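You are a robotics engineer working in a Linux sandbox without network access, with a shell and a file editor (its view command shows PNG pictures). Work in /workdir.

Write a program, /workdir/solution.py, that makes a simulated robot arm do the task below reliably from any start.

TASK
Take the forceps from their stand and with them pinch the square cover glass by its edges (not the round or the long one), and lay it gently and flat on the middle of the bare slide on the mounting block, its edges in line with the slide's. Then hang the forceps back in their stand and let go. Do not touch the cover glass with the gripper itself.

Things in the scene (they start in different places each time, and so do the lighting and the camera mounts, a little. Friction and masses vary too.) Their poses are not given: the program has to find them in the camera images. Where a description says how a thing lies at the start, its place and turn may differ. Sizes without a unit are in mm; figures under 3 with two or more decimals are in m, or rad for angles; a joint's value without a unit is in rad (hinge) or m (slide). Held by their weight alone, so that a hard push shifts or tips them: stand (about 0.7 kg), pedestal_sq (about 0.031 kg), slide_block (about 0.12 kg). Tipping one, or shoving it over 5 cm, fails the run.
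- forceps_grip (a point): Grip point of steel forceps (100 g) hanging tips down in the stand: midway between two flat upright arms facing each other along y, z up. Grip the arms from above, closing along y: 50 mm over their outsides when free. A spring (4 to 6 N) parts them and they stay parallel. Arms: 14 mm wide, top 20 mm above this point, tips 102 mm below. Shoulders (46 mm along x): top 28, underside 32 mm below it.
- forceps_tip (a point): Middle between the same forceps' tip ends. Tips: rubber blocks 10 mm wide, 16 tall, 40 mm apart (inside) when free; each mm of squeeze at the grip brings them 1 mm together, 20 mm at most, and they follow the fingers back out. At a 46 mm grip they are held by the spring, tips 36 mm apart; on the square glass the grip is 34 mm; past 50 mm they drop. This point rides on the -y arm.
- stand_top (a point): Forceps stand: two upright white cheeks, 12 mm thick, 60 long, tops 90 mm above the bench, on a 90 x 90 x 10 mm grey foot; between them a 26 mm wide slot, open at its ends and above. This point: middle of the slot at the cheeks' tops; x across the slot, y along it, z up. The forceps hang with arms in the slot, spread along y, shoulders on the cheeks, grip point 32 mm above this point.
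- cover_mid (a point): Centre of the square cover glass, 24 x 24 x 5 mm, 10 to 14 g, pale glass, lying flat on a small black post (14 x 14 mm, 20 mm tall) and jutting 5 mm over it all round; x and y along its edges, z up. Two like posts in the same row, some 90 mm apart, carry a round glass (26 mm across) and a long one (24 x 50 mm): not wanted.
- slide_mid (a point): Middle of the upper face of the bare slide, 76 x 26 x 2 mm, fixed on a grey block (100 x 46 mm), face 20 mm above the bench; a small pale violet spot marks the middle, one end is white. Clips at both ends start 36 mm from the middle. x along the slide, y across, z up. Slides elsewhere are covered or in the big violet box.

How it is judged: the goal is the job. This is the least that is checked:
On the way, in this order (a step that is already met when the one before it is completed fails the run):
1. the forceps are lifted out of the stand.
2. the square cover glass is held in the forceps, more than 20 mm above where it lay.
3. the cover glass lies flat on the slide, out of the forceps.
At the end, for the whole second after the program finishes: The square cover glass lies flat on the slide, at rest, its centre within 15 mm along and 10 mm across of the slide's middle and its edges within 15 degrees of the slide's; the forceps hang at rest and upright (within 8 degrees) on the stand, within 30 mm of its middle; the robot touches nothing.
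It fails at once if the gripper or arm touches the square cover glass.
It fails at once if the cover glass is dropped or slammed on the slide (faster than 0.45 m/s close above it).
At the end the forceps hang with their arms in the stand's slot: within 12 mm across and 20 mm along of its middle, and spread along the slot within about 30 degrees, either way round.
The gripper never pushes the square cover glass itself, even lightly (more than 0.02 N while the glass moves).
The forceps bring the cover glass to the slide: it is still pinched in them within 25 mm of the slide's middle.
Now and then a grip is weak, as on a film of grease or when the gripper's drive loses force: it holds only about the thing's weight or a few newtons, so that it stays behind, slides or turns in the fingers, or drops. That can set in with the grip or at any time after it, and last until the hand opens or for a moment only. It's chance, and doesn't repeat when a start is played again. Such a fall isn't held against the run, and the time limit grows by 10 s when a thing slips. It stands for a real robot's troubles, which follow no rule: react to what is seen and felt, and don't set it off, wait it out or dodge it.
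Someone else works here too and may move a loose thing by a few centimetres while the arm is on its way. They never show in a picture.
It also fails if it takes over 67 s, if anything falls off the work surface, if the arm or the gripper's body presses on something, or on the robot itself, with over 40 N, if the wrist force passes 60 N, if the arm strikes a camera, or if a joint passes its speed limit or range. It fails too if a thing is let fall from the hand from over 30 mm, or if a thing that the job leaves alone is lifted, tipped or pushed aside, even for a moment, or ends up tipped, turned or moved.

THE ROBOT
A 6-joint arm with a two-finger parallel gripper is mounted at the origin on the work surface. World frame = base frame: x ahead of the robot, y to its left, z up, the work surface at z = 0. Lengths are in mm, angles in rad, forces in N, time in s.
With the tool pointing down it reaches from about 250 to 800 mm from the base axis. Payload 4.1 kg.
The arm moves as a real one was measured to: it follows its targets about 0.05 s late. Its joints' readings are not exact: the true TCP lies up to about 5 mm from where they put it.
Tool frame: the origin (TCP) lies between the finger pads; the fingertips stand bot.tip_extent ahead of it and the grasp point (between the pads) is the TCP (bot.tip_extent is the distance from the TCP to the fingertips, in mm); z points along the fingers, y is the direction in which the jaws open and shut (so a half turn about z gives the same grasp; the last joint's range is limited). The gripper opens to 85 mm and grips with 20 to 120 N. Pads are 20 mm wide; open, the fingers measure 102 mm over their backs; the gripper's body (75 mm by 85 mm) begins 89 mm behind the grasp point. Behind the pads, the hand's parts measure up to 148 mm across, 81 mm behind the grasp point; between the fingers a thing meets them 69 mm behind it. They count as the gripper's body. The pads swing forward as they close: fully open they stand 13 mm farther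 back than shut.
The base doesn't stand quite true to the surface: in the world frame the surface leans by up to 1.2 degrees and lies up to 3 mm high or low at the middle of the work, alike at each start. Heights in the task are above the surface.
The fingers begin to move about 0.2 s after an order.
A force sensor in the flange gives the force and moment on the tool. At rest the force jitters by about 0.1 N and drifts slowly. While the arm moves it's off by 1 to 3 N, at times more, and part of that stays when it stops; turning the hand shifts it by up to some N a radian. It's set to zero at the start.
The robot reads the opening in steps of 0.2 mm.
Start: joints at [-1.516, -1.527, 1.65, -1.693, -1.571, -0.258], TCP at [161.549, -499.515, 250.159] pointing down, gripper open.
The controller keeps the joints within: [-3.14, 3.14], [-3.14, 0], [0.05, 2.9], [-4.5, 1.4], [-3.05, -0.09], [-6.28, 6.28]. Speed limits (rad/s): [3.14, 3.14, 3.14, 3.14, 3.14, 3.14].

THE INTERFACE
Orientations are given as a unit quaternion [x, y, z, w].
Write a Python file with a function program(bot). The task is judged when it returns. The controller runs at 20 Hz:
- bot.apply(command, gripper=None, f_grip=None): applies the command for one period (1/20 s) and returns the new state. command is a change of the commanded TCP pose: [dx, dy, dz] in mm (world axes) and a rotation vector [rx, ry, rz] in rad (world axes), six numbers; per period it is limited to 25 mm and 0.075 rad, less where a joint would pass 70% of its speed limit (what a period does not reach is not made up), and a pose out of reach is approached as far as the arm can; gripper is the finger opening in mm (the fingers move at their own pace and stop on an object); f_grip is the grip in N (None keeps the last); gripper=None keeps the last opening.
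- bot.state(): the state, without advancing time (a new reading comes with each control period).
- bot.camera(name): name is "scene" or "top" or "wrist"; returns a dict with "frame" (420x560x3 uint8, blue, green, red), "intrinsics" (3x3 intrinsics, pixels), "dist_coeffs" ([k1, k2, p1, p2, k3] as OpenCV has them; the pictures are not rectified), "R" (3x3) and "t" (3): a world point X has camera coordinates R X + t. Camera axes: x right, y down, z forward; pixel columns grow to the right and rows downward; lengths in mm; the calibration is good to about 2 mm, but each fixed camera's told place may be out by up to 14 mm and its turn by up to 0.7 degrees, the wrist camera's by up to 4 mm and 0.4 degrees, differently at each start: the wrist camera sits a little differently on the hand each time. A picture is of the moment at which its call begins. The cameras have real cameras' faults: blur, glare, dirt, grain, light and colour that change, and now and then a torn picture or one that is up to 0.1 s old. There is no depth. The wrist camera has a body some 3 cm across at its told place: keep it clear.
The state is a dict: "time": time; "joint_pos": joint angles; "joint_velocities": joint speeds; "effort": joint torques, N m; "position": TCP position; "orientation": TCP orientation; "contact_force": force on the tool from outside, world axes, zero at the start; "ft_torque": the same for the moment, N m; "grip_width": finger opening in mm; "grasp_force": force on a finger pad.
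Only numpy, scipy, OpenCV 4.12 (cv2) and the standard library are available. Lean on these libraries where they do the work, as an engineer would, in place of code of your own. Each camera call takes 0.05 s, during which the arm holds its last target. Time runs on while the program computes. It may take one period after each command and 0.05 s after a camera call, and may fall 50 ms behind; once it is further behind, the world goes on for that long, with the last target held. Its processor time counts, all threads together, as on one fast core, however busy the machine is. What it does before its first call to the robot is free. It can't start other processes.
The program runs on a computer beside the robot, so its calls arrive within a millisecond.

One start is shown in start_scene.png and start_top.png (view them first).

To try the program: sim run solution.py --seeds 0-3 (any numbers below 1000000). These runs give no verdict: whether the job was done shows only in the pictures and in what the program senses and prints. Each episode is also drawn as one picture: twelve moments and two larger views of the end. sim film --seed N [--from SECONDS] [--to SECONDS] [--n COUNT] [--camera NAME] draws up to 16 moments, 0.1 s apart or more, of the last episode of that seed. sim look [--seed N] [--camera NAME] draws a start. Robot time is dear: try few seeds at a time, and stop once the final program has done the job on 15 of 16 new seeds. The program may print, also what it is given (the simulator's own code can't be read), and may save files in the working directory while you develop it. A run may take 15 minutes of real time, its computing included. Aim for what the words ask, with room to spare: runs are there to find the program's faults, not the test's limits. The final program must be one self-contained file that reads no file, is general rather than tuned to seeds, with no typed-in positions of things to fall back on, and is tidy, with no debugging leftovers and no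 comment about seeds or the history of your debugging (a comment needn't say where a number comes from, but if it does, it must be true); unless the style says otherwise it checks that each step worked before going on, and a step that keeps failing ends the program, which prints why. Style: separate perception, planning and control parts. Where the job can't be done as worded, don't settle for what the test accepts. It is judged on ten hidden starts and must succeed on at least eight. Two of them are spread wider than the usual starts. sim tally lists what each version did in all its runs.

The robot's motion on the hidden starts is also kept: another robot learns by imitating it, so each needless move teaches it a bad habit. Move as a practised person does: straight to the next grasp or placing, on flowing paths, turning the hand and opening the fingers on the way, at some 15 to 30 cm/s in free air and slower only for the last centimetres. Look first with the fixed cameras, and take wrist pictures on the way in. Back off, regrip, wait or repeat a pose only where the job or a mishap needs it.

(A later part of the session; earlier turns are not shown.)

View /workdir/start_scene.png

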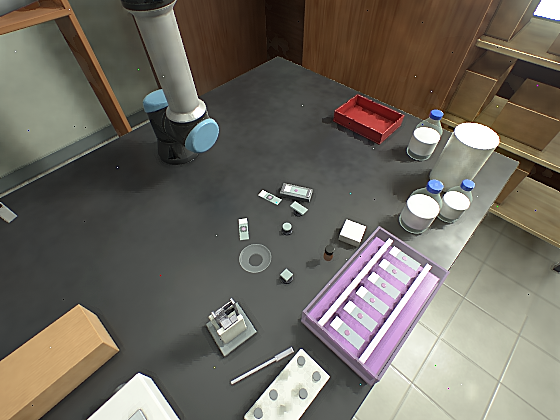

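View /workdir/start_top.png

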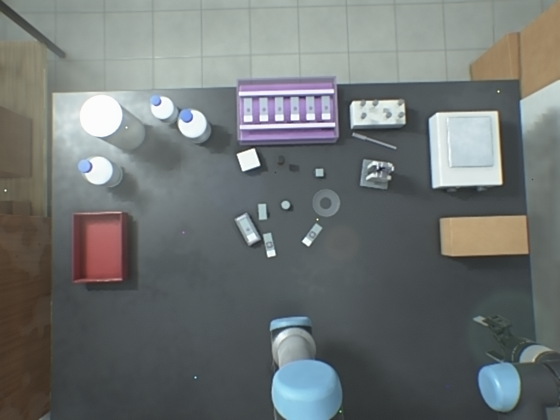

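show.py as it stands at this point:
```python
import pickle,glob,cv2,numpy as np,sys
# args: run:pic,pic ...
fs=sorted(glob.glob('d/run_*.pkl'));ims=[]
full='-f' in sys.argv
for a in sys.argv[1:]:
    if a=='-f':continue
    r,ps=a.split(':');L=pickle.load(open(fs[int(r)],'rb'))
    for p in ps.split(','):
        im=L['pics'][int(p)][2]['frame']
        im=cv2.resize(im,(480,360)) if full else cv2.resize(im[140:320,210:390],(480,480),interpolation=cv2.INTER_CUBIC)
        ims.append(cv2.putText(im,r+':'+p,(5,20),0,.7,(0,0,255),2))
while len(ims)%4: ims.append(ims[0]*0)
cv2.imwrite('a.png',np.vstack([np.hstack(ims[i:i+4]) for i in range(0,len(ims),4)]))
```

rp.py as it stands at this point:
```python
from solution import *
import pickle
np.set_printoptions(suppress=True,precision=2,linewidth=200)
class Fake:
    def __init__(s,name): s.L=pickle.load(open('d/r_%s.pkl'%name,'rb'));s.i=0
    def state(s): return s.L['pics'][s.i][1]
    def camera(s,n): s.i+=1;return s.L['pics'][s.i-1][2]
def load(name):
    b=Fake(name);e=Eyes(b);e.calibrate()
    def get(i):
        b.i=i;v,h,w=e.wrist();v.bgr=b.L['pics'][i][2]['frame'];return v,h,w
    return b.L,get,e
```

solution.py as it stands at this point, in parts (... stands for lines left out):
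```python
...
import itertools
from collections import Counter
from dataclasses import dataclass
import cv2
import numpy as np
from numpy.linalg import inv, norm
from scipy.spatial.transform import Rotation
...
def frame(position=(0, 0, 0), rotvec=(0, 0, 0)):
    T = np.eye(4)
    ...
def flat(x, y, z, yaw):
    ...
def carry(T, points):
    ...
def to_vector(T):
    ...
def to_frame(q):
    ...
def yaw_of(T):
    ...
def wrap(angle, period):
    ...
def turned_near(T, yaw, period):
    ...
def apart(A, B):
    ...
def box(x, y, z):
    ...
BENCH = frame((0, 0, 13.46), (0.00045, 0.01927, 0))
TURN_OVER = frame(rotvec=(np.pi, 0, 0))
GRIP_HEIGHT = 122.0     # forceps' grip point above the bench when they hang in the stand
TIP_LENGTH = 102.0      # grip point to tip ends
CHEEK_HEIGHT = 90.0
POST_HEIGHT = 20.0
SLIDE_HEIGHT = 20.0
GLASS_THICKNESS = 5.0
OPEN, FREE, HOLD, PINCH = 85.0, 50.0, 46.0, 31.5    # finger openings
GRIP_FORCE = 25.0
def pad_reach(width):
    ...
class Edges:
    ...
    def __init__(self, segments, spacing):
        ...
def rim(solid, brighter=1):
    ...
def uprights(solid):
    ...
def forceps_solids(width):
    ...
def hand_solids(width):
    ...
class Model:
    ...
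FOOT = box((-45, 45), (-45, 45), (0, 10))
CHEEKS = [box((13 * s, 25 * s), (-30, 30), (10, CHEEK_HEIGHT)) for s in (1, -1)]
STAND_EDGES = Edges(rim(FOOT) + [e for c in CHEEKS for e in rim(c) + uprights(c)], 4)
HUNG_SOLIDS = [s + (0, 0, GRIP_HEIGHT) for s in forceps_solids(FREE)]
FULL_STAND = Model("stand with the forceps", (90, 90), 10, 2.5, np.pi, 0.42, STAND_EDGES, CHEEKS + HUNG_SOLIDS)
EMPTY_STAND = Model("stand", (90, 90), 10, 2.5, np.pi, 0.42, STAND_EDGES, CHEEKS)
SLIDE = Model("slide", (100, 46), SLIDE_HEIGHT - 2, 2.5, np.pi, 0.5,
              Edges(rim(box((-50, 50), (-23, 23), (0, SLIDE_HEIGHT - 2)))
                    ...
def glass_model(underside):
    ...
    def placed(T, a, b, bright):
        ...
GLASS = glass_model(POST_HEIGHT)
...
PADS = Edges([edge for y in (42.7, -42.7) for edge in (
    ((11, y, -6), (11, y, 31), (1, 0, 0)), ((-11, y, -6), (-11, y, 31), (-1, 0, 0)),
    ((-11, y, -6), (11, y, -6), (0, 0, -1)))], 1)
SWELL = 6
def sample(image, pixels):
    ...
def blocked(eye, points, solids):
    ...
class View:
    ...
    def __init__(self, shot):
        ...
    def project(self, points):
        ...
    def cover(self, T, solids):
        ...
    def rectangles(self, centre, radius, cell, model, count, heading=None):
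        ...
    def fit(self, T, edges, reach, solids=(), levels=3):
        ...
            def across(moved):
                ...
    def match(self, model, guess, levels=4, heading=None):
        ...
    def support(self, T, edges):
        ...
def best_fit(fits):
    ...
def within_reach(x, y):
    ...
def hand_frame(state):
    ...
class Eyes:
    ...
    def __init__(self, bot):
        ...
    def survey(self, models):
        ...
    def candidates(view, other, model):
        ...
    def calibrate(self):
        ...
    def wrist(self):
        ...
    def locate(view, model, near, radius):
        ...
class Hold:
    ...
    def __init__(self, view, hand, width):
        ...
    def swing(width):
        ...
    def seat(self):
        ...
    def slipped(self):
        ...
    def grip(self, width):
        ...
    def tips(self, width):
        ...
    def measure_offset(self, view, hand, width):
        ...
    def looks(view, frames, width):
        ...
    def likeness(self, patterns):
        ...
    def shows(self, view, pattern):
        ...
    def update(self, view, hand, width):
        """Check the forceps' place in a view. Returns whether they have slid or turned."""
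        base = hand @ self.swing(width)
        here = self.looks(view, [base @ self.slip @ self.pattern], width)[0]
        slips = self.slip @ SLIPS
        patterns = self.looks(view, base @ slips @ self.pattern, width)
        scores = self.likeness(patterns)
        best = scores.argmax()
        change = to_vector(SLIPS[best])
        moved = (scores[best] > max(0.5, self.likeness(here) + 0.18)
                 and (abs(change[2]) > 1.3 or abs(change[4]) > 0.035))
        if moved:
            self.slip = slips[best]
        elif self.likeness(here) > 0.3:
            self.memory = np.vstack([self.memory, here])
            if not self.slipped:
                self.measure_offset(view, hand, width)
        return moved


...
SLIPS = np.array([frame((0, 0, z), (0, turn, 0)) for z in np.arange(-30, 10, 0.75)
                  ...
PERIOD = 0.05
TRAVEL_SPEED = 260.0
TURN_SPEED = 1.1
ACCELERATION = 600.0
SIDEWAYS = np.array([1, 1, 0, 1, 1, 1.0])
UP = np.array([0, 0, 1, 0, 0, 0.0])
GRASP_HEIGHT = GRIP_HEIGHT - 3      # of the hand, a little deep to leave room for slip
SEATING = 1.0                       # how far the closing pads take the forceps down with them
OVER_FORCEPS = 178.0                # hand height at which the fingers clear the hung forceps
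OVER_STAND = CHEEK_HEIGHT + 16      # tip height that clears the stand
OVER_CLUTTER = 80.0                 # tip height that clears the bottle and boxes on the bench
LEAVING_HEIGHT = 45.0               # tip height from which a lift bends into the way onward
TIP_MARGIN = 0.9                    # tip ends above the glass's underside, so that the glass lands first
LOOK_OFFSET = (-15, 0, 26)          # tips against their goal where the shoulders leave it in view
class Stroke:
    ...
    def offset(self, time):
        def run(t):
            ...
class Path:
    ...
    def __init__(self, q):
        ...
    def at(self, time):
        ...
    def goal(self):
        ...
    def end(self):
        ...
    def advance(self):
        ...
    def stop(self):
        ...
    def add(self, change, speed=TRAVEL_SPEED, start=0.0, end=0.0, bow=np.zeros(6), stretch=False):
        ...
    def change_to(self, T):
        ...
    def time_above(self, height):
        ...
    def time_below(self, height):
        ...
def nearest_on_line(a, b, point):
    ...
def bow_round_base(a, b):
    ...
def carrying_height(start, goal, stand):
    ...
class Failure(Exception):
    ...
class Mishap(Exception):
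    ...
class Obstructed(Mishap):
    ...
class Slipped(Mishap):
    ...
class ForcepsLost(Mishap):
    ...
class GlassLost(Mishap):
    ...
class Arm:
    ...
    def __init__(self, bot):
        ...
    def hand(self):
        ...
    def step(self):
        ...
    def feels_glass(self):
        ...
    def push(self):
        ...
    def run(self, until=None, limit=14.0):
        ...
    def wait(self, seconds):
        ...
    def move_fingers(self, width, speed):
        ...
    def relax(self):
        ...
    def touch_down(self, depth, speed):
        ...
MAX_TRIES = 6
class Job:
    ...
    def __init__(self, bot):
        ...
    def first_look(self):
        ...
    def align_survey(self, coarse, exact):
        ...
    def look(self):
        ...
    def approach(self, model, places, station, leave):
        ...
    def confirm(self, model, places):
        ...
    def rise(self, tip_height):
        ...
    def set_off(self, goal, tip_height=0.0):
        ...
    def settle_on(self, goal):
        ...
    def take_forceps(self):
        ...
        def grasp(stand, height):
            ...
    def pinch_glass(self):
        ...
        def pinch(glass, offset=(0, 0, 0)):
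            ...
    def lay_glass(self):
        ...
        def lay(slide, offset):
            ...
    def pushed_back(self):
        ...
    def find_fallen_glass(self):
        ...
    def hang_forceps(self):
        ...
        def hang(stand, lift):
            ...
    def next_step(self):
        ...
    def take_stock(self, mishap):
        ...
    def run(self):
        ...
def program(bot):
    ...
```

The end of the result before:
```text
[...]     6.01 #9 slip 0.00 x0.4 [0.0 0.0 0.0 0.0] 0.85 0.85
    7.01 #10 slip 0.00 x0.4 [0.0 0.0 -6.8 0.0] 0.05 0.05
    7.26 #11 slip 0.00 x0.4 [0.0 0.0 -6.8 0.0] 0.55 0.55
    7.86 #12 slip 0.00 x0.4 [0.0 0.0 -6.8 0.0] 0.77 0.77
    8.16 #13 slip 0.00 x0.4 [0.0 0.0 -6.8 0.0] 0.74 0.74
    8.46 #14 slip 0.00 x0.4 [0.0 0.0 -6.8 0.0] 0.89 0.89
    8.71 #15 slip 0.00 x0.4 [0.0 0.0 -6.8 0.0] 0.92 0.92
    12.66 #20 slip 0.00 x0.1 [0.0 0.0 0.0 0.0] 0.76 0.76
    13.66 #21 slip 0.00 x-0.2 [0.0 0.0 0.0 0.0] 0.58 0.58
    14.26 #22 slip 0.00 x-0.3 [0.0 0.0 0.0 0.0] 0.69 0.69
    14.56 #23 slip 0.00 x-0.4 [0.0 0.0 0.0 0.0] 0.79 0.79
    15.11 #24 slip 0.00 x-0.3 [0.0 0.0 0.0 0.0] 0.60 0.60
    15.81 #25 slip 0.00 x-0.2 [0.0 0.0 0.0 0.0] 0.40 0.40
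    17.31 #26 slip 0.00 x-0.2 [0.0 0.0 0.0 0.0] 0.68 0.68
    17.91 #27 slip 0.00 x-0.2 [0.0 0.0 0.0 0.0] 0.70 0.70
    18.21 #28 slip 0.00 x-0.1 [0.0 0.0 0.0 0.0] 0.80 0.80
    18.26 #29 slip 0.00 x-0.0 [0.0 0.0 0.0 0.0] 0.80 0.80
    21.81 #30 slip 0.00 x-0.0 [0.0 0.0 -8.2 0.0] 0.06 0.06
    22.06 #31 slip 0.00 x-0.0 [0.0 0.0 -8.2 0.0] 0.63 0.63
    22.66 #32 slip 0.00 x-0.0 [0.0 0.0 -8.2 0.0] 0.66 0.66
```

```bash
cd /workdir; sed -n '/^seed 29: /,$p' out_h.txt | head -50; python3 show.py 29h:8,9,10,11,12,13,14,15
```

View /workdir/a.png

```text
seed 29: ran (17.24 s, 0.24 s of it while the program computed)
  peaks (forces smoothed over 0.04 s; joint_speed as a share of its limit): {'wrist_N': 13.63, 'joint_speed': 0.25}
  printed:
    0.20 #4 survey [1, 1, 2] [554.4 71.8 0.0 0.0] 0.00 0.00
    2.94 #5 locate stand with the [390.7 173.2 0.0 168.3] 0.63 0.65
    3.54 #6 locate stand with the [391.3 174.3 0.0 168.4] 0.57 0.50
    4.04 #7 locate stand with the [391.0 174.3 0.0 168.1] 0.64 0.51
    5.29 #9 slip 0.00 x2.3 [0.0 0.0 0.0 0.0] 0.60 0.60
    5.79 #10 slip 0.00 x-2.0 [0.0 0.0 0.0 0.0] 0.74 0.74
    5.79 #10 locate square cover g [559.5 70.9 0.0 1.9] 0.80 1.00
    6.39 #11 slip 0.00 x-2.0 [0.0 0.0 0.0 0.0] 0.08 0.08
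    6.39 #11 locate square cover g [558.6 70.1 0.0 1.6] 0.84 1.00
    6.69 #12 slip 0.00 x-2.0 [0.0 0.0 0.0 0.0] 0.14 0.14
    6.69 #12 locate square cover g [558.3 69.9 0.0 2.6] 0.89 1.00
    7.24 #13 slip 0.00 x-2.0 [0.0 0.0 0.0 0.0] 0.17 0.17
    7.94 #14 slip 0.00 x-2.0 [0.0 0.0 0.0 0.0] 0.08 0.08
    8.89 #15 slip 0.00 x-2.0 [0.0 0.0 0.0 0.0] 0.09 0.09
    8.89 #15 locate slide [573.0 -189.6 0.0 171.4] 0.62 1.00
    9.49 #16 slip 0.00 x-2.0 [0.0 0.0 0.0 0.0] 0.03 0.03
    9.49 #16 locate slide [567.9 -188.9 0.0 171.7] 0.67 0.66
    9.79 #17 slip 0.00 x-2.0 [0.0 0.0 0.0 0.0] 0.07 0.07
    9.79 #17 locate slide [572.2 -189.8 0.0 171.6] 0.78 0.65
    10.09 #18 slip 0.00 x-2.0 [0.0 0.0 0.0 0.0] 0.03 0.03
    10.09 #18 locate slide [572.4 -189.8 0.0 171.3] 0.76 0.58
    10.14 #19 slip 0.00 x-2.0 [0.0 0.0 0.0 0.0] 0.08 0.08
    10.14 #19 locate slide [572.5 -189.8 0.0 171.6] 0.76 0.58
    10.69 #19 touch True [574.4 -190.1 126.9 -8.4] 0.00 0.00
    12.64 #20 slip -0.03 x-2.0 [0.0 0.0 -14.2 0.0] -0.24 -0.24
    12.6 s, hang_forceps: the forceps slid in the fingers
    12.89 #21 slip -0.03 x-2.0 [0.0 0.0 -14.2 0.0] 0.37 0.37
    12.89 #21 locate stand [391.1 173.0 0.0 168.1] 0.65 0.52
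    13.49 #22 slip -0.03 x-2.0 [0.0 0.0 -14.2 0.0] 0.64 0.64
    13.49 #22 locate stand [391.5 174.0 0.0 168.4] 0.65 0.44
    13.74 #23 slip -0.03 x-2.0 [0.0 0.0 -14.2 0.0] 0.61 0.61
    13.74 #23 locate stand [391.5 174.1 0.0 168.4] 0.70 0.44
    14.99 #23 touch True [393.8 173.6 132.9 -11.6] 0.00 0.00
    15.89 #24 hang shows  [391.5 174.1 120.3 -11.6] 0.48 0.29
    Done: the cover glass is on the slide and the forceps are back in the stand.
    LOG 1fcf8b
seed 28 drawn, picture: /workdir/pics/film_78_28.png
seed 29 drawn, picture: /workdir/pics/film_78_29.png
2 run
```

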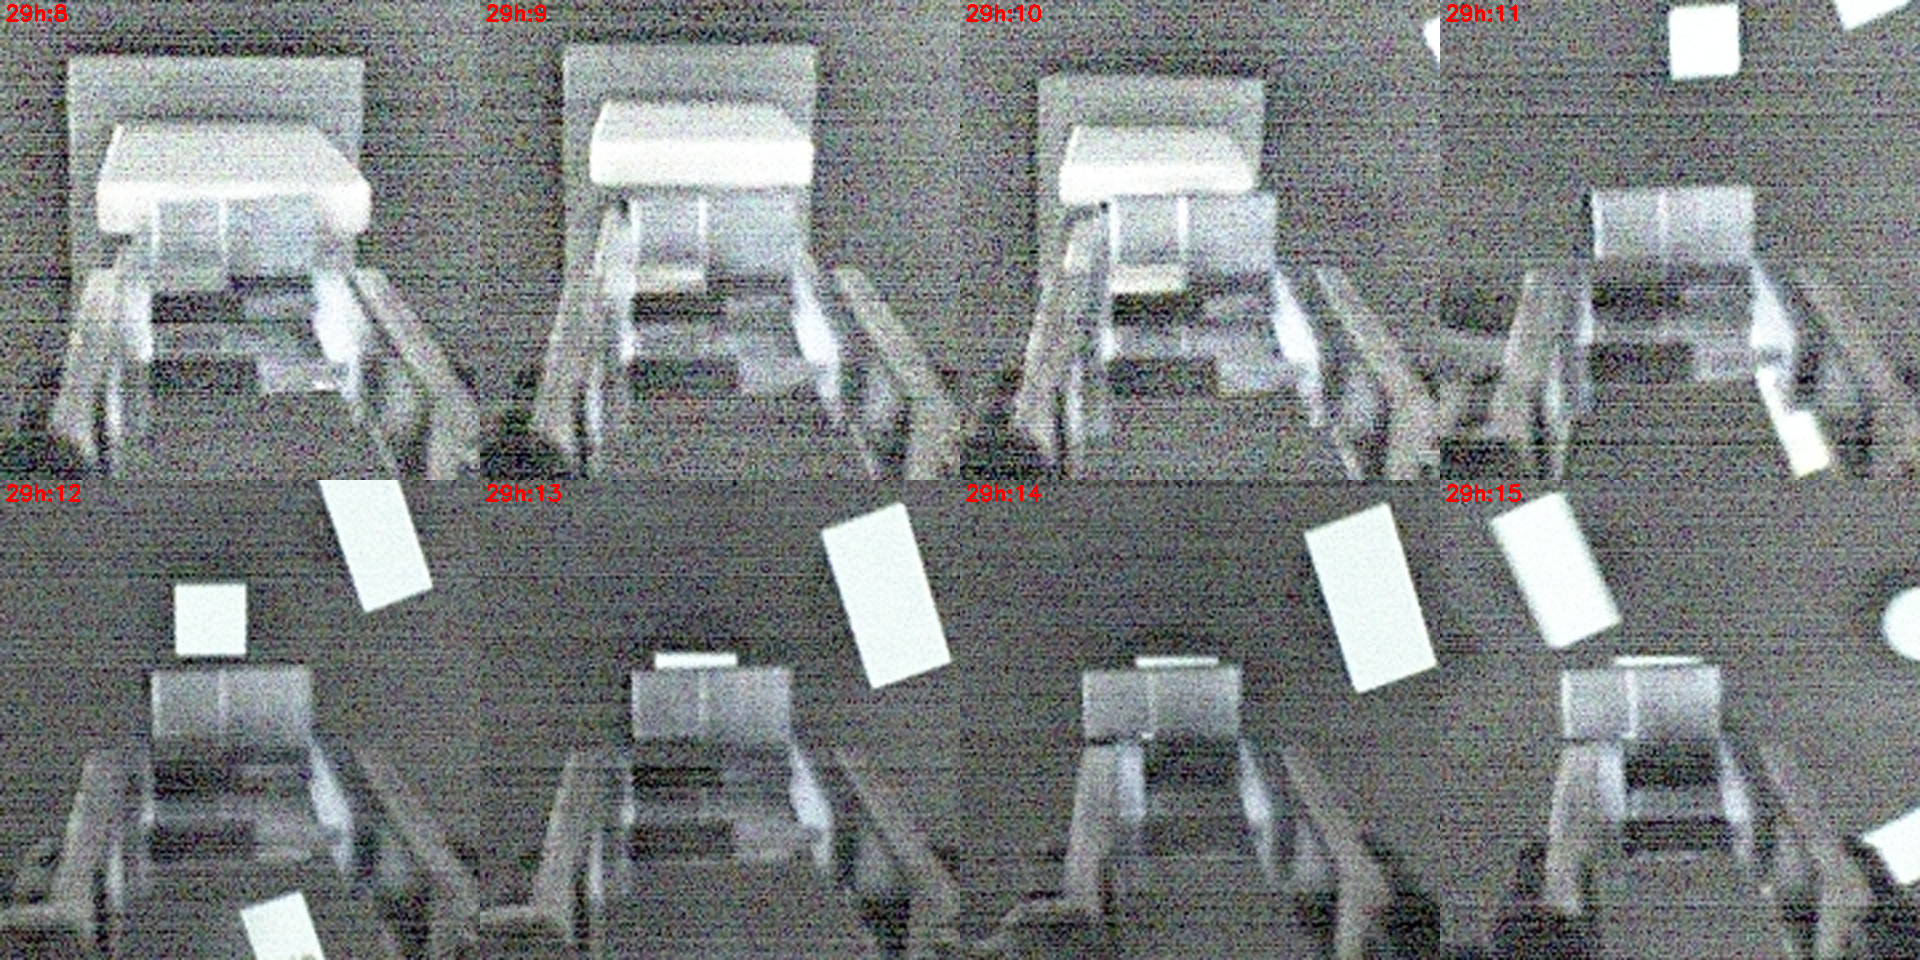

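```bash
cd /workdir; cat > t8.py <<'E'
from rp import *
import glob,solution
rows=[]
for f in sorted(glob.glob('d/r_*[b-h].pkl')):
  name=f[4:-4];L,get,e=load(name);prev=None
  for i,kind,nm,T,sc,sh in L['tr']:
    if kind!='slip': continue
    if prev is None or not any(t[0]==i-1 and t[1]=='slip' for t in L['tr']): hold=Hold(*get(i-1))
    prev=i;v,h,w=get(i);base=h@hold.swing(w)
    here=hold.likeness(hold.looks(v,[base@hold.slip@hold.pattern],w)[0]);S=hold.likeness(hold.looks(v,base@hold.slip@SLIPS@hold.pattern,w));k=S.argmax()
    m=hold.update(v,h,w);rows.append((S[k]-here,S[k],here,name,i,to_vector(SLIPS[k])[[2,4]],m))
rows.sort(key=lambda r:-r[0]);print(len(rows))
for r in rows[:24]: print('%.2f %.2f %.2f'%r[:3],*r[3:])
E
python3 t8.py; sed -i 's/(7, 1))/(11, 1))/; s/max(0.5, self.likeness(here) + 0.18)/max(0.33, self.likeness(here) + 0.2)/' solution.py; python3 t8.py
```

```text
370
0.80 0.55 -0.24 29h 20 [-14.25  -0.03] True
0.63 0.70 0.06 28h 30 [-8.25  0.  ] True
0.54 0.60 0.05 28h 10 [-6.75  0.  ] True
0.39 0.47 0.08 29h 11 [-6.75 -0.03] False
0.35 0.49 0.14 29h 12 [-7.5  -0.03] False
0.32 0.39 0.07 29h 17 [-27.75   0.2 ] False
0.32 0.34 0.03 29h 18 [-24.75   0.1 ] False
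0.32 0.35 0.03 29h 16 [-22.5    0.15] False
0.27 0.35 0.08 29h 19 [-24.    0.2] False
0.26 0.34 0.08 29h 14 [-27.75   0.2 ] False
0.26 0.43 0.17 29h 13 [-7.5  -0.03] False
0.23 0.32 0.09 29h 15 [-12.75  -0.1 ] False
0.09 0.57 0.49 6c 14 [-2.25  0.  ] False
0.07 0.52 0.45 8c 14 [-3.75 -0.15] False
0.07 0.78 0.71 14d 18 [1.5 0. ] False
0.06 0.65 0.59 12c 10 [-0.75 -0.03] False
0.06 0.68 0.63 20d 13 [1.5 0. ] False
0.05 0.74 0.69 25f 14 [-0.75  0.  ] False
0.05 0.66 0.61 18d 14 [-1.5  0. ] False
0.05 0.76 0.71 16d 16 [-0.75  0.  ] False
0.04 0.70 0.66 21d 14 [-0.75  0.  ] False
0.04 0.52 0.48 26g 19 [ 2.25 -0.03] False
0.04 0.63 0.58 14d 11 [-0.75  0.  ] False
0.04 0.73 0.70 27g 9 [-0.75  0.  ] False
370
0.65 0.71 0.06 28h 30 [-8.25  0.  ] True
0.56 0.62 0.06 28h 10 [-6.75  0.  ] True
0.40 0.50 0.10 29h 11 [-6.75 -0.03] True
0.37 0.57 0.19 29h 20 [-6.75 -0.03] True
0.08 0.60 0.52 6c 14 [-1.5  0. ] False
0.07 0.64 0.57 12c 10 [-0.75 -0.03] False
0.07 0.78 0.71 14d 18 [1.5 0. ] False
0.06 0.68 0.62 20d 13 [0.75 0.03] False
0.05 0.67 0.61 18d 14 [-1.5  0. ] False
0.05 0.74 0.69 25f 14 [-0.75  0.  ] False
0.05 0.76 0.71 16d 16 [-0.75  0.  ] False
0.04 0.61 0.57 14d 11 [-0.75  0.  ] False
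0.04 0.73 0.68 21d 14 [-0.75  0.  ] False
0.04 0.52 0.48 8c 14 [-3.75 -0.15] False
0.03 0.76 0.73 27g 9 [-0.75  0.  ] False
0.03 0.53 0.50 26g 19 [1.5 0. ] False
0.03 0.56 0.52 16d 14 [-5.25 -0.15] False
0.03 0.59 0.56 2b 12 [ 0.   -0.03] False
0.03 0.46 0.43 28h 25 [-6.    0.06] False
0.03 0.79 0.76 14d 14 [-0.75  0.  ] False
0.03 0.53 0.51 3b 15 [-3.75 -0.1 ] False
0.02 0.76 0.74 14d 16 [0.75 0.  ] False
0.02 0.86 0.84 24f 9 [-0.75  0.  ] False
0.02 0.75 0.73 9c 15 [0.75 0.  ] False
```

```bash
cd /workdir; sed -i 's/max(0.33, self.likeness(here) + 0.2)/max(0.41, self.likeness(here) + 0.18)/' solution.py; sed -n 1,560p solution.py; awk 'length>120{print FILENAME": "FNR}' solution.py
```

```text
"""Lay the square cover glass on the bare slide with the forceps, then hang them back.

Lengths are in mm and angles in rad. Everything is worked out in the bench frame (z = 0 on
the work surface). The hand frame is the tool frame turned over, so that its z points up.
"""
import itertools
from collections import Counter
from dataclasses import dataclass

import cv2
import numpy as np
from numpy.linalg import inv, norm
from scipy.spatial.transform import Rotation

cv2.setNumThreads(1)


# ------------------------------------------------------------------------------ geometry

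def frame(position=(0, 0, 0), rotvec=(0, 0, 0)):
    T = np.eye(4)
    T[:3, :3] = Rotation.from_rotvec(rotvec).as_matrix()
    T[:3, 3] = position
    return T


def flat(x, y, z, yaw):
    return frame((x, y, z), (0, 0, yaw))


def carry(T, points):
    return points @ T[:3, :3].T + T[:3, 3]


def to_vector(T):
    """A frame as (x, y, z, roll, pitch, yaw)."""
    return np.r_[T[:3, 3], Rotation.from_matrix(T[:3, :3]).as_euler("xyz")]


def to_frame(q):
    return frame(q[:3], Rotation.from_euler("xyz", q[3:]).as_rotvec())


def yaw_of(T):
    return np.arctan2(T[1, 0], T[0, 0])


def wrap(angle, period):
    return (angle + period / 2) % period - period / 2


def turned_near(T, yaw, period):
    """Of the equivalent frames of a symmetric thing, the one whose heading is nearest yaw."""
    return flat(*T[:3, 3], yaw + wrap(yaw_of(T) - yaw, period))


def apart(A, B):
    return norm(A[:2, 3] - B[:2, 3])


def box(x, y, z):
    """An axis-aligned box as its lowest and highest corner."""
    return np.sort(np.array([x, y, z], float), axis=1).T


# The lean of the work surface against the robot's base, which is the same at each start:
# a plane fitted to fingertip touches across the bench.
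BENCH = frame((0, 0, 13.46), (0.00045, 0.01927, 0))
TURN_OVER = frame(rotvec=(np.pi, 0, 0))

GRIP_HEIGHT = 122.0     # forceps' grip point above the bench when they hang in the stand
TIP_LENGTH = 102.0      # grip point to tip ends
CHEEK_HEIGHT = 90.0
POST_HEIGHT = 20.0
SLIDE_HEIGHT = 20.0
GLASS_THICKNESS = 5.0

OPEN, FREE, HOLD, PINCH = 85.0, 50.0, 46.0, 31.5    # finger openings
GRIP_FORCE = 25.0


def pad_reach(width):
    """How far forward the pads have swung on their links at a finger opening."""
    return np.sqrt(57.0 ** 2 - (width / 2 - 6.5) ** 2)


# ---------------------------------------------------------------------------- perception

class Edges:
    """Points along straight edges, each with the direction of its brighter side (or zero)."""

    def __init__(self, segments, spacing):
        rows = []
        for a, b, bright in segments:
            a, b = np.array(a, float), np.array(b, float)
            count = max(2, int(norm(b - a) / spacing))
            rows += [(a + (b - a) * (i + 1) / (count + 1), (b - a) / norm(b - a), bright)
                     for i in range(count)]
        self.points, self.along, self.bright = np.array(rows, float).transpose(1, 0, 2)


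def rim(solid, brighter=1):
    """The edges of a box's top face, brighter inside (1) or either way (0)."""
    (x0, y0, _), (x1, y1, z) = solid
    return [((x0, y0, z), (x1, y0, z), (0, brighter, 0)), ((x0, y1, z), (x1, y1, z), (0, -brighter, 0)),
            ((x0, y0, z), (x0, y1, z), (brighter, 0, 0)), ((x1, y0, z), (x1, y1, z), (-brighter, 0, 0))]


def uprights(solid):
    return [((x, y, solid[0, 2]), (x, y, solid[1, 2]), (0, 0, 0)) for x in solid[:, 0] for y in solid[:, 1]]


def forceps_solids(width):
    """Shoulders, the space between the arms, and the two arms, about the grip point."""
    shoulder = 46 - width / 2
    return [box((-23, 23), (-shoulder, shoulder), (-32, -28)), box((-3, 3), (-20, 20), (-16, 16))] + [
        box((-7, 7), (s * (width / 2 - 5), s * width / 2), (-TIP_LENGTH, 20)) for s in (1, -1)]


def hand_solids(width):
    """What the hand hides from the wrist camera: the fingers, and the linkage behind them."""
    tip = -19 + pad_reach(0) - pad_reach(width)
    return [box((-90, 19), (-110, 110), (80, 100))] + [
        box((-11, 11), (s * width / 2, s * (width / 2 + 10)), (tip, 80)) for s in (1, -1)]


@dataclass
class Model:
    """A thing on the bench: a bright rectangle to search for, and edges to fit."""
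    name: str
    size: tuple         # of the rectangle
    height: float       # of the rectangle above the bench
    cell: float         # search resolution in wrist pictures
    period: float       # turn after which the thing looks the same
    least: float        # edge score needed to accept a sighting
    edges: Edges
    solids: list
    rivals: tuple = ()  # groups of edges that look-alikes have and the thing has not


FOOT = box((-45, 45), (-45, 45), (0, 10))
CHEEKS = [box((13 * s, 25 * s), (-30, 30), (10, CHEEK_HEIGHT)) for s in (1, -1)]
STAND_EDGES = Edges(rim(FOOT) + [e for c in CHEEKS for e in rim(c) + uprights(c)], 4)
HUNG_SOLIDS = [s + (0, 0, GRIP_HEIGHT) for s in forceps_solids(FREE)]
FULL_STAND = Model("stand with the forceps", (90, 90), 10, 2.5, np.pi, 0.42, STAND_EDGES, CHEEKS + HUNG_SOLIDS)
EMPTY_STAND = Model("stand", (90, 90), 10, 2.5, np.pi, 0.42, STAND_EDGES, CHEEKS)
SLIDE = Model("slide", (100, 46), SLIDE_HEIGHT - 2, 2.5, np.pi, 0.5,
              Edges(rim(box((-50, 50), (-23, 23), (0, SLIDE_HEIGHT - 2)))
                    + rim(box((-34, 34), (-13, 13), (0, SLIDE_HEIGHT)))[:2], 2.5), [])


def glass_model(underside):
    top = underside + GLASS_THICKNESS
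    ways = [flat(0, 0, top, k * np.pi / 2) for k in range(4)]

    def placed(T, a, b, bright):
        return carry(T, np.array(a)), carry(T, np.array(b)), T[:3, :3] @ bright

    cut_corners = Edges([placed(T, (7, 11.3, 0), (11.3, 7, 0), (-1, -1, 0)) for T in ways], 1.2)
    longer = [Edges([placed(T, (16, 12.5 * s, 0), (28, 12.5 * s, 0), (0, -s, 0)) for s in (1, -1)], 1.2)
              for T in ways]
    return Model("square cover glass", (24, 24), top, 1.5, np.pi / 2, 0.55,
                 Edges(rim(box((-12, 12), (-12, 12), (underside, top))), 1.2), [], ([cut_corners], longer))


GLASS = glass_model(POST_HEIGHT)
# The dark inner faces of the open pads.
PADS = Edges([edge for y in (42.7, -42.7) for edge in (
    ((11, y, -6), (11, y, 31), (1, 0, 0)), ((-11, y, -6), (-11, y, 31), (-1, 0, 0)),
    ((-11, y, -6), (11, y, -6), (0, 0, -1)))], 1)
SWELL = 6


def sample(image, pixels):
    pixels = pixels.astype(np.float32)
    return cv2.remap(image, pixels[..., 0], pixels[..., 1], cv2.INTER_LINEAR)


def blocked(eye, points, solids):
    """Which points have one of the boxes between them and the eye."""
    ray = (eye - points)[:, None, None]
    t = (np.array(solids) - points[:, None, None]) / np.where(np.abs(ray) < 1e-6, 1e-6, ray)
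    enter, leave = t.min(2).max(2), t.max(2).min(2)
    return ((leave > np.maximum(enter, 0) + 2e-3) & (enter < 1)).any(1)


class View:
    """A picture as a field of edge directions, which exposure hardly affects, with its camera."""

    def __init__(self, shot):
        self.K, self.distortion = np.array(shot["intrinsics"]), np.array(shot["dist_coeffs"])
        self.T = np.vstack([np.c_[shot["R"], shot["t"]], (0, 0, 0, 1)]) @ BENCH
        grey = cv2.medianBlur(cv2.cvtColor(shot["frame"], cv2.COLOR_BGR2GRAY), 3)
        grey = cv2.GaussianBlur(grey.astype(np.float32), (0, 0), 0.9)
        gx, gy = (cv2.Sobel(grey, cv2.CV_32F, *axis, scale=1 / 8) for axis in ((1, 0), (0, 1)))
        strength = cv2.magnitude(gx, gy)
        grain = max(3.5 * float(np.median(strength[::5, ::5])), 1.5)
        scale = np.sqrt(cv2.dilate(strength, np.ones((5, 5), np.uint8)) ** 2 + grain ** 2)
        self.field = cv2.merge([gx / scale, gy / scale])
        self.clear = np.ones(grey.shape, np.float32)

    def project(self, points):
        c = carry(self.T, points)
        depth = np.maximum(c[..., 2], 1.0)
        x, y = c[..., 0] / depth, c[..., 1] / depth
        k1, k2, p1, p2, k3 = self.distortion
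        r2 = np.minimum(x * x + y * y, 1.5)
        k = 1 + r2 * (k1 + r2 * (k2 + r2 * k3))
        u = x * k + 2 * p1 * x * y + p2 * (r2 + 2 * x * x)
        v = y * k + 2 * p2 * x * y + p1 * (r2 + 2 * y * y)
        return np.stack([self.K[0, 0] * u + self.K[0, 2], self.K[1, 1] * v + self.K[1, 2]], -1)

    def cover(self, T, solids):
        """Leave out the parts of the picture that these boxes hide."""
        for solid in solids:
            corners = self.project(carry(T, np.array(list(itertools.product(*solid.T)))))
            hull = cv2.convexHull(np.rint(corners).astype(np.int32))
            cv2.fillConvexPoly(self.clear, hull, 0)
            cv2.polylines(self.clear, [hull], True, 0, 7)

    def rectangles(self, centre, radius, cell, model, count, heading=None):
        """The frames of the likeliest bright rectangles of the model's size around a centre."""
        n = int((radius + max(model.size) / 2) / cell) + 2
        X, Y = np.meshgrid(*[np.arange(-n, n + 1) * cell] * 2)
        pixels = self.project(np.dstack([X + centre[0], Y + centre[1], np.full_like(X, model.height)]))
        clear = sample(self.clear, pixels)
        field = sample(self.field, pixels)
        slope = np.dstack([(field * np.gradient(pixels, axis=axis)).sum(2) for axis in (1, 0)])
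        slope *= (clear * norm(field, axis=2) / (norm(slope, axis=2) + 1e-6))[..., None]
        plan = np.dstack([slope, 0.25 * (1 - clear)]).astype(np.float32)

        a, b = np.array(model.size) / 2 / cell
        period = np.pi / 2 if a == b else np.pi
        yaws = np.linspace(0, period, int(period * max(a, b) / 2) + 2, endpoint=False)
        if heading is not None:
            yaws = yaws[np.abs(wrap(yaws - heading, period)) <= np.pi / 4]
        scores = []
        for yaw in yaws:
            M = cv2.getRotationMatrix2D((n, n), np.degrees(yaw), 1)
            gx, gy, unseen = cv2.split(cv2.warpAffine(plan, M, X.shape))
            gx, gy = M[0, 0] * gx + M[0, 1] * gy, M[1, 0] * gx + M[1, 1] * gy
            gx, gy = np.float32(gx), np.float32(gy)
            power = gx * gx + gy * gy + 1e-6
            sides = [cv2.warpAffine(cv2.blur(unseen + s * g, window), np.c_[np.eye(2), s * shift], X.shape)
                     for g, window, shift in ((gx * gx * gx / power, (1, 2 * int(0.9 * b) + 1), np.array([a, 0])),
                                              (gy * gy * gy / power, (2 * int(0.9 * a) + 1, 1), np.array([0, b])))
                     for s in (1, -1)]
            score = sum(sides) / 4 if model.solids else (sum(sides) + np.minimum.reduce(sides)) / 5
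            scores.append(cv2.warpAffine(score, cv2.invertAffineTransform(M), X.shape))
        scores = np.array(scores)
        # A disc scores alike at every turn, which counts against it.
        best = scores.max(0) - 0.5 * np.maximum(scores.min(0), 0)
        best[(np.hypot(X, Y) > radius) | ~within_reach(X + centre[0], Y + centre[1])] = -1
        found = []
        for _ in range(count):
            i, j = np.unravel_index(best.argmax(), best.shape)
            found.append(flat(centre[0] + X[i, j], centre[1] + Y[i, j], 0, yaws[scores[:, i, j].argmax()]))
            cv2.circle(best, (int(j), int(i)), int(20 / cell), -1, -1)
        return found

    def fit(self, T, edges, reach, solids=(), levels=3):
        """Move a frame until its edges lie on the picture's.

        reach maps the free axes to how far to search along them: 0-2 shift and 3-5 turn the frame,
        and SWELL widens what is bright, in pixels, as glare does.
        Returns the frame, the edge score (0 to 1) and the share of the edges that is in sight.
        """
        keep = sample(self.clear, self.project(carry(T, edges.points))[None])[0] > 0.5
        if len(solids):
            keep &= ~blocked(inv(self.T @ T)[:3, 3], edges.points, solids)
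        if keep.sum() < 10:
            return T, 0.0, 0.0
        points, along, bright = edges.points[keep], edges.along[keep], edges.bright[keep]
        steps = np.array([np.eye(7)[axis] * size for axis, size in reach.items()])
        count = {1: 61, 2: 27, 3: 9, 4: 5}[len(steps)]
        grid = np.stack(np.meshgrid(*[np.linspace(-1, 1, count)] * len(steps)), -1).reshape(-1, len(steps))
        swell = 0.0
        for _ in range(levels):
            pixels = self.project(carry(T, points))
            tangent = self.project(carry(T, points + along)) - pixels
            length = norm(tangent, axis=1) + 1e-9
            normal = tangent[:, ::-1] * (1, -1) / length[:, None]

            def across(moved):
                return ((self.project(moved) - pixels) * normal).sum(1)

            side = np.sign(across(carry(T, points + bright)))
            shift = np.array([across(carry(T @ frame(s[:3], s[3:6]), points)) - side * s[SWELL] for s in steps])
            span = np.abs(shift).sum(0).max()
            offsets = np.linspace(-span, span, 101) - (side * swell)[:, None]
            profile = (sample(self.field, pixels[:, None] + offsets[..., None] * normal[:, None]) * normal[:, None]).sum(2)
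            profile = np.where(side[:, None] == 0, np.abs(profile), profile * side[:, None])
            index = np.rint((grid @ shift / span + 1) * 50).astype(int)
            score = profile[np.arange(len(points)), index] @ (length / length.sum())
            best = grid[score.argmax()] @ steps
            T, swell = T @ frame(best[:3], best[3:6]), np.clip(swell + best[SWELL], -0.4, 1.4)
            steps = steps * 2.2 / (count - 1)
        return T, score.max(), keep.mean()

    def match(self, model, guess, levels=4, heading=None):
        """Fit a model near a guess.

        The stand's square foot leaves open which way its slot runs, so both ways are tried;
        the one that agrees with an earlier heading is favoured.
        """
        ways = (0, np.pi / 2) if model.size[0] == model.size[1] and model.period == np.pi else (0,)
        slack = 0.14 * min(model.size)
        fits = []
        for way in ways:
            T, score, share = self.fit(guess @ flat(0, 0, 0, way), model.edges, {0: slack, 1: slack}, model.solids, 1)
            agrees = heading is not None and abs(wrap(yaw_of(T) - heading, np.pi)) < np.pi / 4
            fits.append((T, score + 0.15 * agrees, share))
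        reach = {0: 0.8 * model.cell, 1: 0.8 * model.cell, 5: 3.5 * model.cell / max(model.size), SWELL: 0.8}
        T, score, share = self.fit(best_fit(fits)[0], model.edges, reach, model.solids, levels)
        doubt = sum(max([0] + [self.support(T, edges) for edges in group]) for group in model.rivals)
        return T, score - 0.35 * doubt, share

    def support(self, T, edges):
        """How well the picture shows these edges just where they are."""
        pixels, brighter = (self.project(carry(T, p)) for p in (edges.points, edges.points + edges.bright))
        towards = (brighter - pixels) / norm(brighter - pixels, axis=1, keepdims=True)
        return np.mean((sample(self.field, pixels[None])[0] * towards).sum(1) * sample(self.clear, pixels[None])[0])


def best_fit(fits):
    """The fit with the best score, discounting those that have little in sight."""
    return max(fits, key=lambda fit: fit[1] * min(fit[2], 0.4))


def within_reach(x, y):
    return (np.hypot(x, y) > 230) & (np.hypot(x, y) < 790)


def hand_frame(state):
    return inv(BENCH) @ frame(state["position"], Rotation.from_quat(state["orientation"]).as_rotvec()) @ TURN_OVER


class Eyes:
    """Finds the things: roughly with the fixed cameras, then exactly with the wrist camera."""

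    def __init__(self, bot):
        self.bot = bot
        self.told = self.mounted = None     # hand frame to wrist camera frame: as told, and as it is

    def survey(self, models):
        """For each model the frames where the fixed cameras show it, the likeliest first."""
        top, side = View(self.bot.camera("top")), View(self.bot.camera("scene"))
        results = []
        for model in models:
            rated = self.candidates(top, side, model)
            if not any(rating > 0.78 for rating, _ in rated):
                rated += [(rating, T) for rating, T in self.candidates(side, top, model)
                          if all(apart(T, known) > 40 for _, known in rated)]
            results.append([T for _, T in sorted(rated, key=lambda pair: -pair[0])])
        return results

    @staticmethod
    def candidates(view, other, model):
        """Rated frames of a model anywhere in reach, found in one view and checked in the other."""
        rated = []
        for guess in view.rectangles((400, 0), 560, 2 * model.cell, model, 4):
            T, score, share = view.match(model, guess, 2)
            if score > 0.38 and share > 0.3:
                again = other.match(model, other.rectangles(T[:2, 3], 38, model.cell, model, 1)[0], 1)[1]
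                rated.append((score + 0.5 * max(again, 0.7 * score), T))
        return rated

    def calibrate(self):
        """With the arm at rest, correct the wrist camera's told place from where it sees the open pads."""
        hand = hand_frame(self.bot.state())
        views = [View(self.bot.camera("wrist")) for _ in range(3)]
        self.told = views[0].T @ hand
        rough = [view.fit(hand, PADS, {0: 6, 1: 6, 2: 5}, levels=1)[0] for view in views]
        fine = [view.fit(T, PADS, {0: 1.5, 1: 1.5, 2: 2.5, SWELL: 0.8})[0] for view, T in zip(views, rough)]
        self.mounted = self.told @ frame(np.median([(inv(hand) @ T)[:3, 3] for T in fine], axis=0))

    def wrist(self):
        """A wrist view, the hand's frame at the moment it shows, and the finger opening."""
        width = self.bot.state()["grip_width"]
        view = View(self.bot.camera("wrist"))
        hand = inv(view.T) @ self.told
        view.T = self.mounted @ inv(hand)
        return view, hand, width

    @staticmethod
    def locate(view, model, near, radius):
        """The model's frame within a radius of another frame, or None if it does not show."""
        heading = yaw_of(near)
        guesses = view.rectangles(near[:2, 3], radius, model.cell, model, 3, heading)
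        rough = best_fit(view.match(model, guess, 1, heading) for guess in guesses)[0]
        T, score, share = view.match(model, rough, 4, heading)
        return T if score > model.least and share > 0.3 else None


class Hold:
    """Where the forceps sit in the hand, followed with the wrist camera.

    Polished steel looks different in every light, so slip is found by comparing the forceps
    with how they looked in the earlier pictures of this grip.
    """

    def __init__(self, view, hand, width):
        """Start from a view taken while the gripped forceps still rest on the stand."""
        self.height = GRIP_HEIGHT - hand[2, 3] - SEATING
        self.slip = np.eye(4)
        self.offsets = []
        self.measure_offset(view, hand, width)
        self.pattern = self.seat
        self.memory = self.looks(view, [hand @ self.swing(width) @ self.pattern], width)

    @staticmethod
    def swing(width):
        return frame((0, 0, pad_reach(HOLD) - pad_reach(width)))

    @property
    def seat(self):
        return frame((np.median(self.offsets), 0, self.height))

    @property
    def slipped(self):
        return not np.allclose(self.slip, np.eye(4))

    def grip(self, width):
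        """The forceps' grip point in the hand frame."""
        return self.swing(width) @ self.slip @ self.seat

    def tips(self, width):
        return self.grip(width) @ frame((0, 0, -TIP_LENGTH))

    def measure_offset(self, view, hand, width):
        """Note how far across the pads the forceps sit, from the ends of their shoulders and arms."""
        ends = [((x, -11, -28), (x, 11, -28), (0, 0, 0)) for x in (23, -23)]
        ends += [((x, s * (width / 2 - 5), 20), (x, s * width / 2, 20), (0, 0, 0)) for x in (7, -7) for s in (1, -1)] * 2
        middle = hand @ self.swing(width) @ frame((0, 0, self.height))
        self.offsets.append((inv(middle) @ view.fit(middle, Edges(ends, 1), {0: 6.5}, levels=1)[0])[0, 3])

    @staticmethod
    def looks(view, frames, width):
        """For each frame of the forceps, the edge pattern across their shoulders, rods and arm tops."""
        strips = [(np.arange(7, 26, 0.5), -28, 5), (np.arange(-25, -21, 0.5), -28, 5), (np.arange(-5, 5.1, 0.5), 11, 6),
                  (np.arange(-5, 5.1, 0.5), -25, 6), (np.arange(-9, 9.1), 20, width / 2 - 2.5)]
        points = np.array([(x, s * y, z) for xs, z, y in strips for s in (1, -1) for x in xs])
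        frames = np.array(frames)
        pixels = view.project(points @ frames[:, :3, :3].transpose(0, 2, 1) + frames[:, None, :3, 3])
        pattern = sample(cv2.blur(view.field[..., 1], (11, 1)), pixels)
        return pattern / (norm(pattern, axis=1, keepdims=True) + 1e-6)

    def likeness(self, patterns):
        matches = patterns @ self.memory.T
        return 0.7 * matches.max(-1) + 0.3 * matches.mean(-1)

    def shows(self, view, pattern):
        """Whether a view shows the released forceps at, or right beside, a frame."""
        frames = [pattern @ frame((x, 0, 0)) for x in np.arange(-4, 4.1, 0.5)]
        return self.likeness(self.looks(view, frames, FREE)).max() > 0.3

    def update(self, view, hand, width):
        """Check the forceps' place in a view. Returns whether they have slid or turned."""
        base = hand @ self.swing(width)
        here = self.looks(view, [base @ self.slip @ self.pattern], width)[0]
        slips = self.slip @ SLIPS
        patterns = self.looks(view, base @ slips @ self.pattern, width)
        scores = self.likeness(patterns)
        best = scores.argmax()
        change = to_vector(SLIPS[best])
        moved = (scores[best] > max(0.41, self.likeness(here) + 0.18)
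                 and (abs(change[2]) > 1.3 or abs(change[4]) > 0.035))
        if moved:
            self.slip = slips[best]
        elif self.likeness(here) > 0.3:
            self.memory = np.vstack([self.memory, here])
            if not self.slipped:
                self.measure_offset(view, hand, width)
        return moved


# The slides along the fingers and the turns between the pads that Hold looks for.
SLIPS = np.array([frame((0, 0, z), (0, turn, 0)) for z in np.arange(-30, 10, 0.75)
                  for turn in (-0.2, -0.15, -0.1, -0.06, -0.03, 0, 0.03, 0.06, 0.1, 0.15, 0.2)])


# ------------------------------------------------------------------------------ planning

PERIOD = 0.05
TRAVEL_SPEED = 260.0
TURN_SPEED = 1.1
ACCELERATION = 600.0
SIDEWAYS = np.array([1, 1, 0, 1, 1, 1.0])
UP = np.array([0, 0, 1, 0, 0, 0.0])

GRASP_HEIGHT = GRIP_HEIGHT - 3      # of the hand, a little deep to leave room for slip
SEATING = 1.0                       # how far the closing pads take the forceps down with them
OVER_FORCEPS = 178.0                # hand height at which the fingers clear the hung forceps
OVER_STAND = CHEEK_HEIGHT + 16      # tip height that clears the stand
OVER_CLUTTER = 80.0                 # tip height that clears the bottle and boxes on the bench
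LEAVING_HEIGHT = 45.0               # tip height from which a lift bends into the way onward
TIP_MARGIN = 0.9                    # tip ends above the glass's underside, so that the glass lands first
LOOK_OFFSET = (-15, 0, 26)          # tips against their goal where the shoulders leave it in view


@dataclass
class Stroke:
    """A straight move that speeds up, cruises and slows down smoothly."""
    change: np.ndarray
    start: float
    duration: float
    ramp: float
    bow: np.ndarray

    def offset(self, time):
        def run(t):
            u = np.clip(t / self.ramp, 0, 1)
            return self.ramp * (u ** 3 - u ** 4 / 2) + max(t - self.ramp, 0)

        cruise = self.duration - self.ramp
        done = (run(time - self.start) - run(time - self.start - cruise)) / cruise
        return self.change * done + self.bow * 4 * done * (1 - done)


class Path:
    """The hand's way as a sum of strokes: they overlap, so corners and corrections flow."""

    def __init__(self, q):
        self.origin, self.strokes, self.clock = q, [], 0.0

    def at(self, time):
        return self.origin + sum(stroke.offset(time) for stroke in self.strokes)

    @property
    def goal(self):
        return self.origin + sum(stroke.change for stroke in self.strokes)

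    @property
    def end(self):
        return max([self.clock] + [stroke.start + stroke.duration for stroke in self.strokes])

    def advance(self):
        self.clock += PERIOD
        for stroke in [s for s in self.strokes if s.start + s.duration <= self.clock]:
            self.origin = self.origin + stroke.change
        self.strokes = [s for s in self.strokes if s.start + s.duration > self.clock]
        return self.at(self.clock)

    def stop(self):
        self.origin, self.strokes = self.at(self.clock), []

    def add(self, change, speed=TRAVEL_SPEED, start=0.0, end=0.0, bow=np.zeros(6), stretch=False):
        """Add a stroke that starts no sooner than start and ends no sooner than end; return its end.

        Spare time is waited out before the stroke, or, with stretch, spread over it.
        """
        length = max(norm(change[:3]) + norm(bow), norm(change[3:]) * speed / TURN_SPEED)
        ramp = max(min(speed / ACCELERATION, np.sqrt(length / ACCELERATION)), 0.12)
        duration = max(length / speed, ramp) + ramp
        start = max(start, self.clock)
        if stretch and start + duration < end:
            duration = end - start
            ramp = duration / 2
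        start = max(start, end - duration)
        self.strokes.append(Stroke(change, start, duration, ramp, bow))
solution.py: 291
solution.py: 433
```

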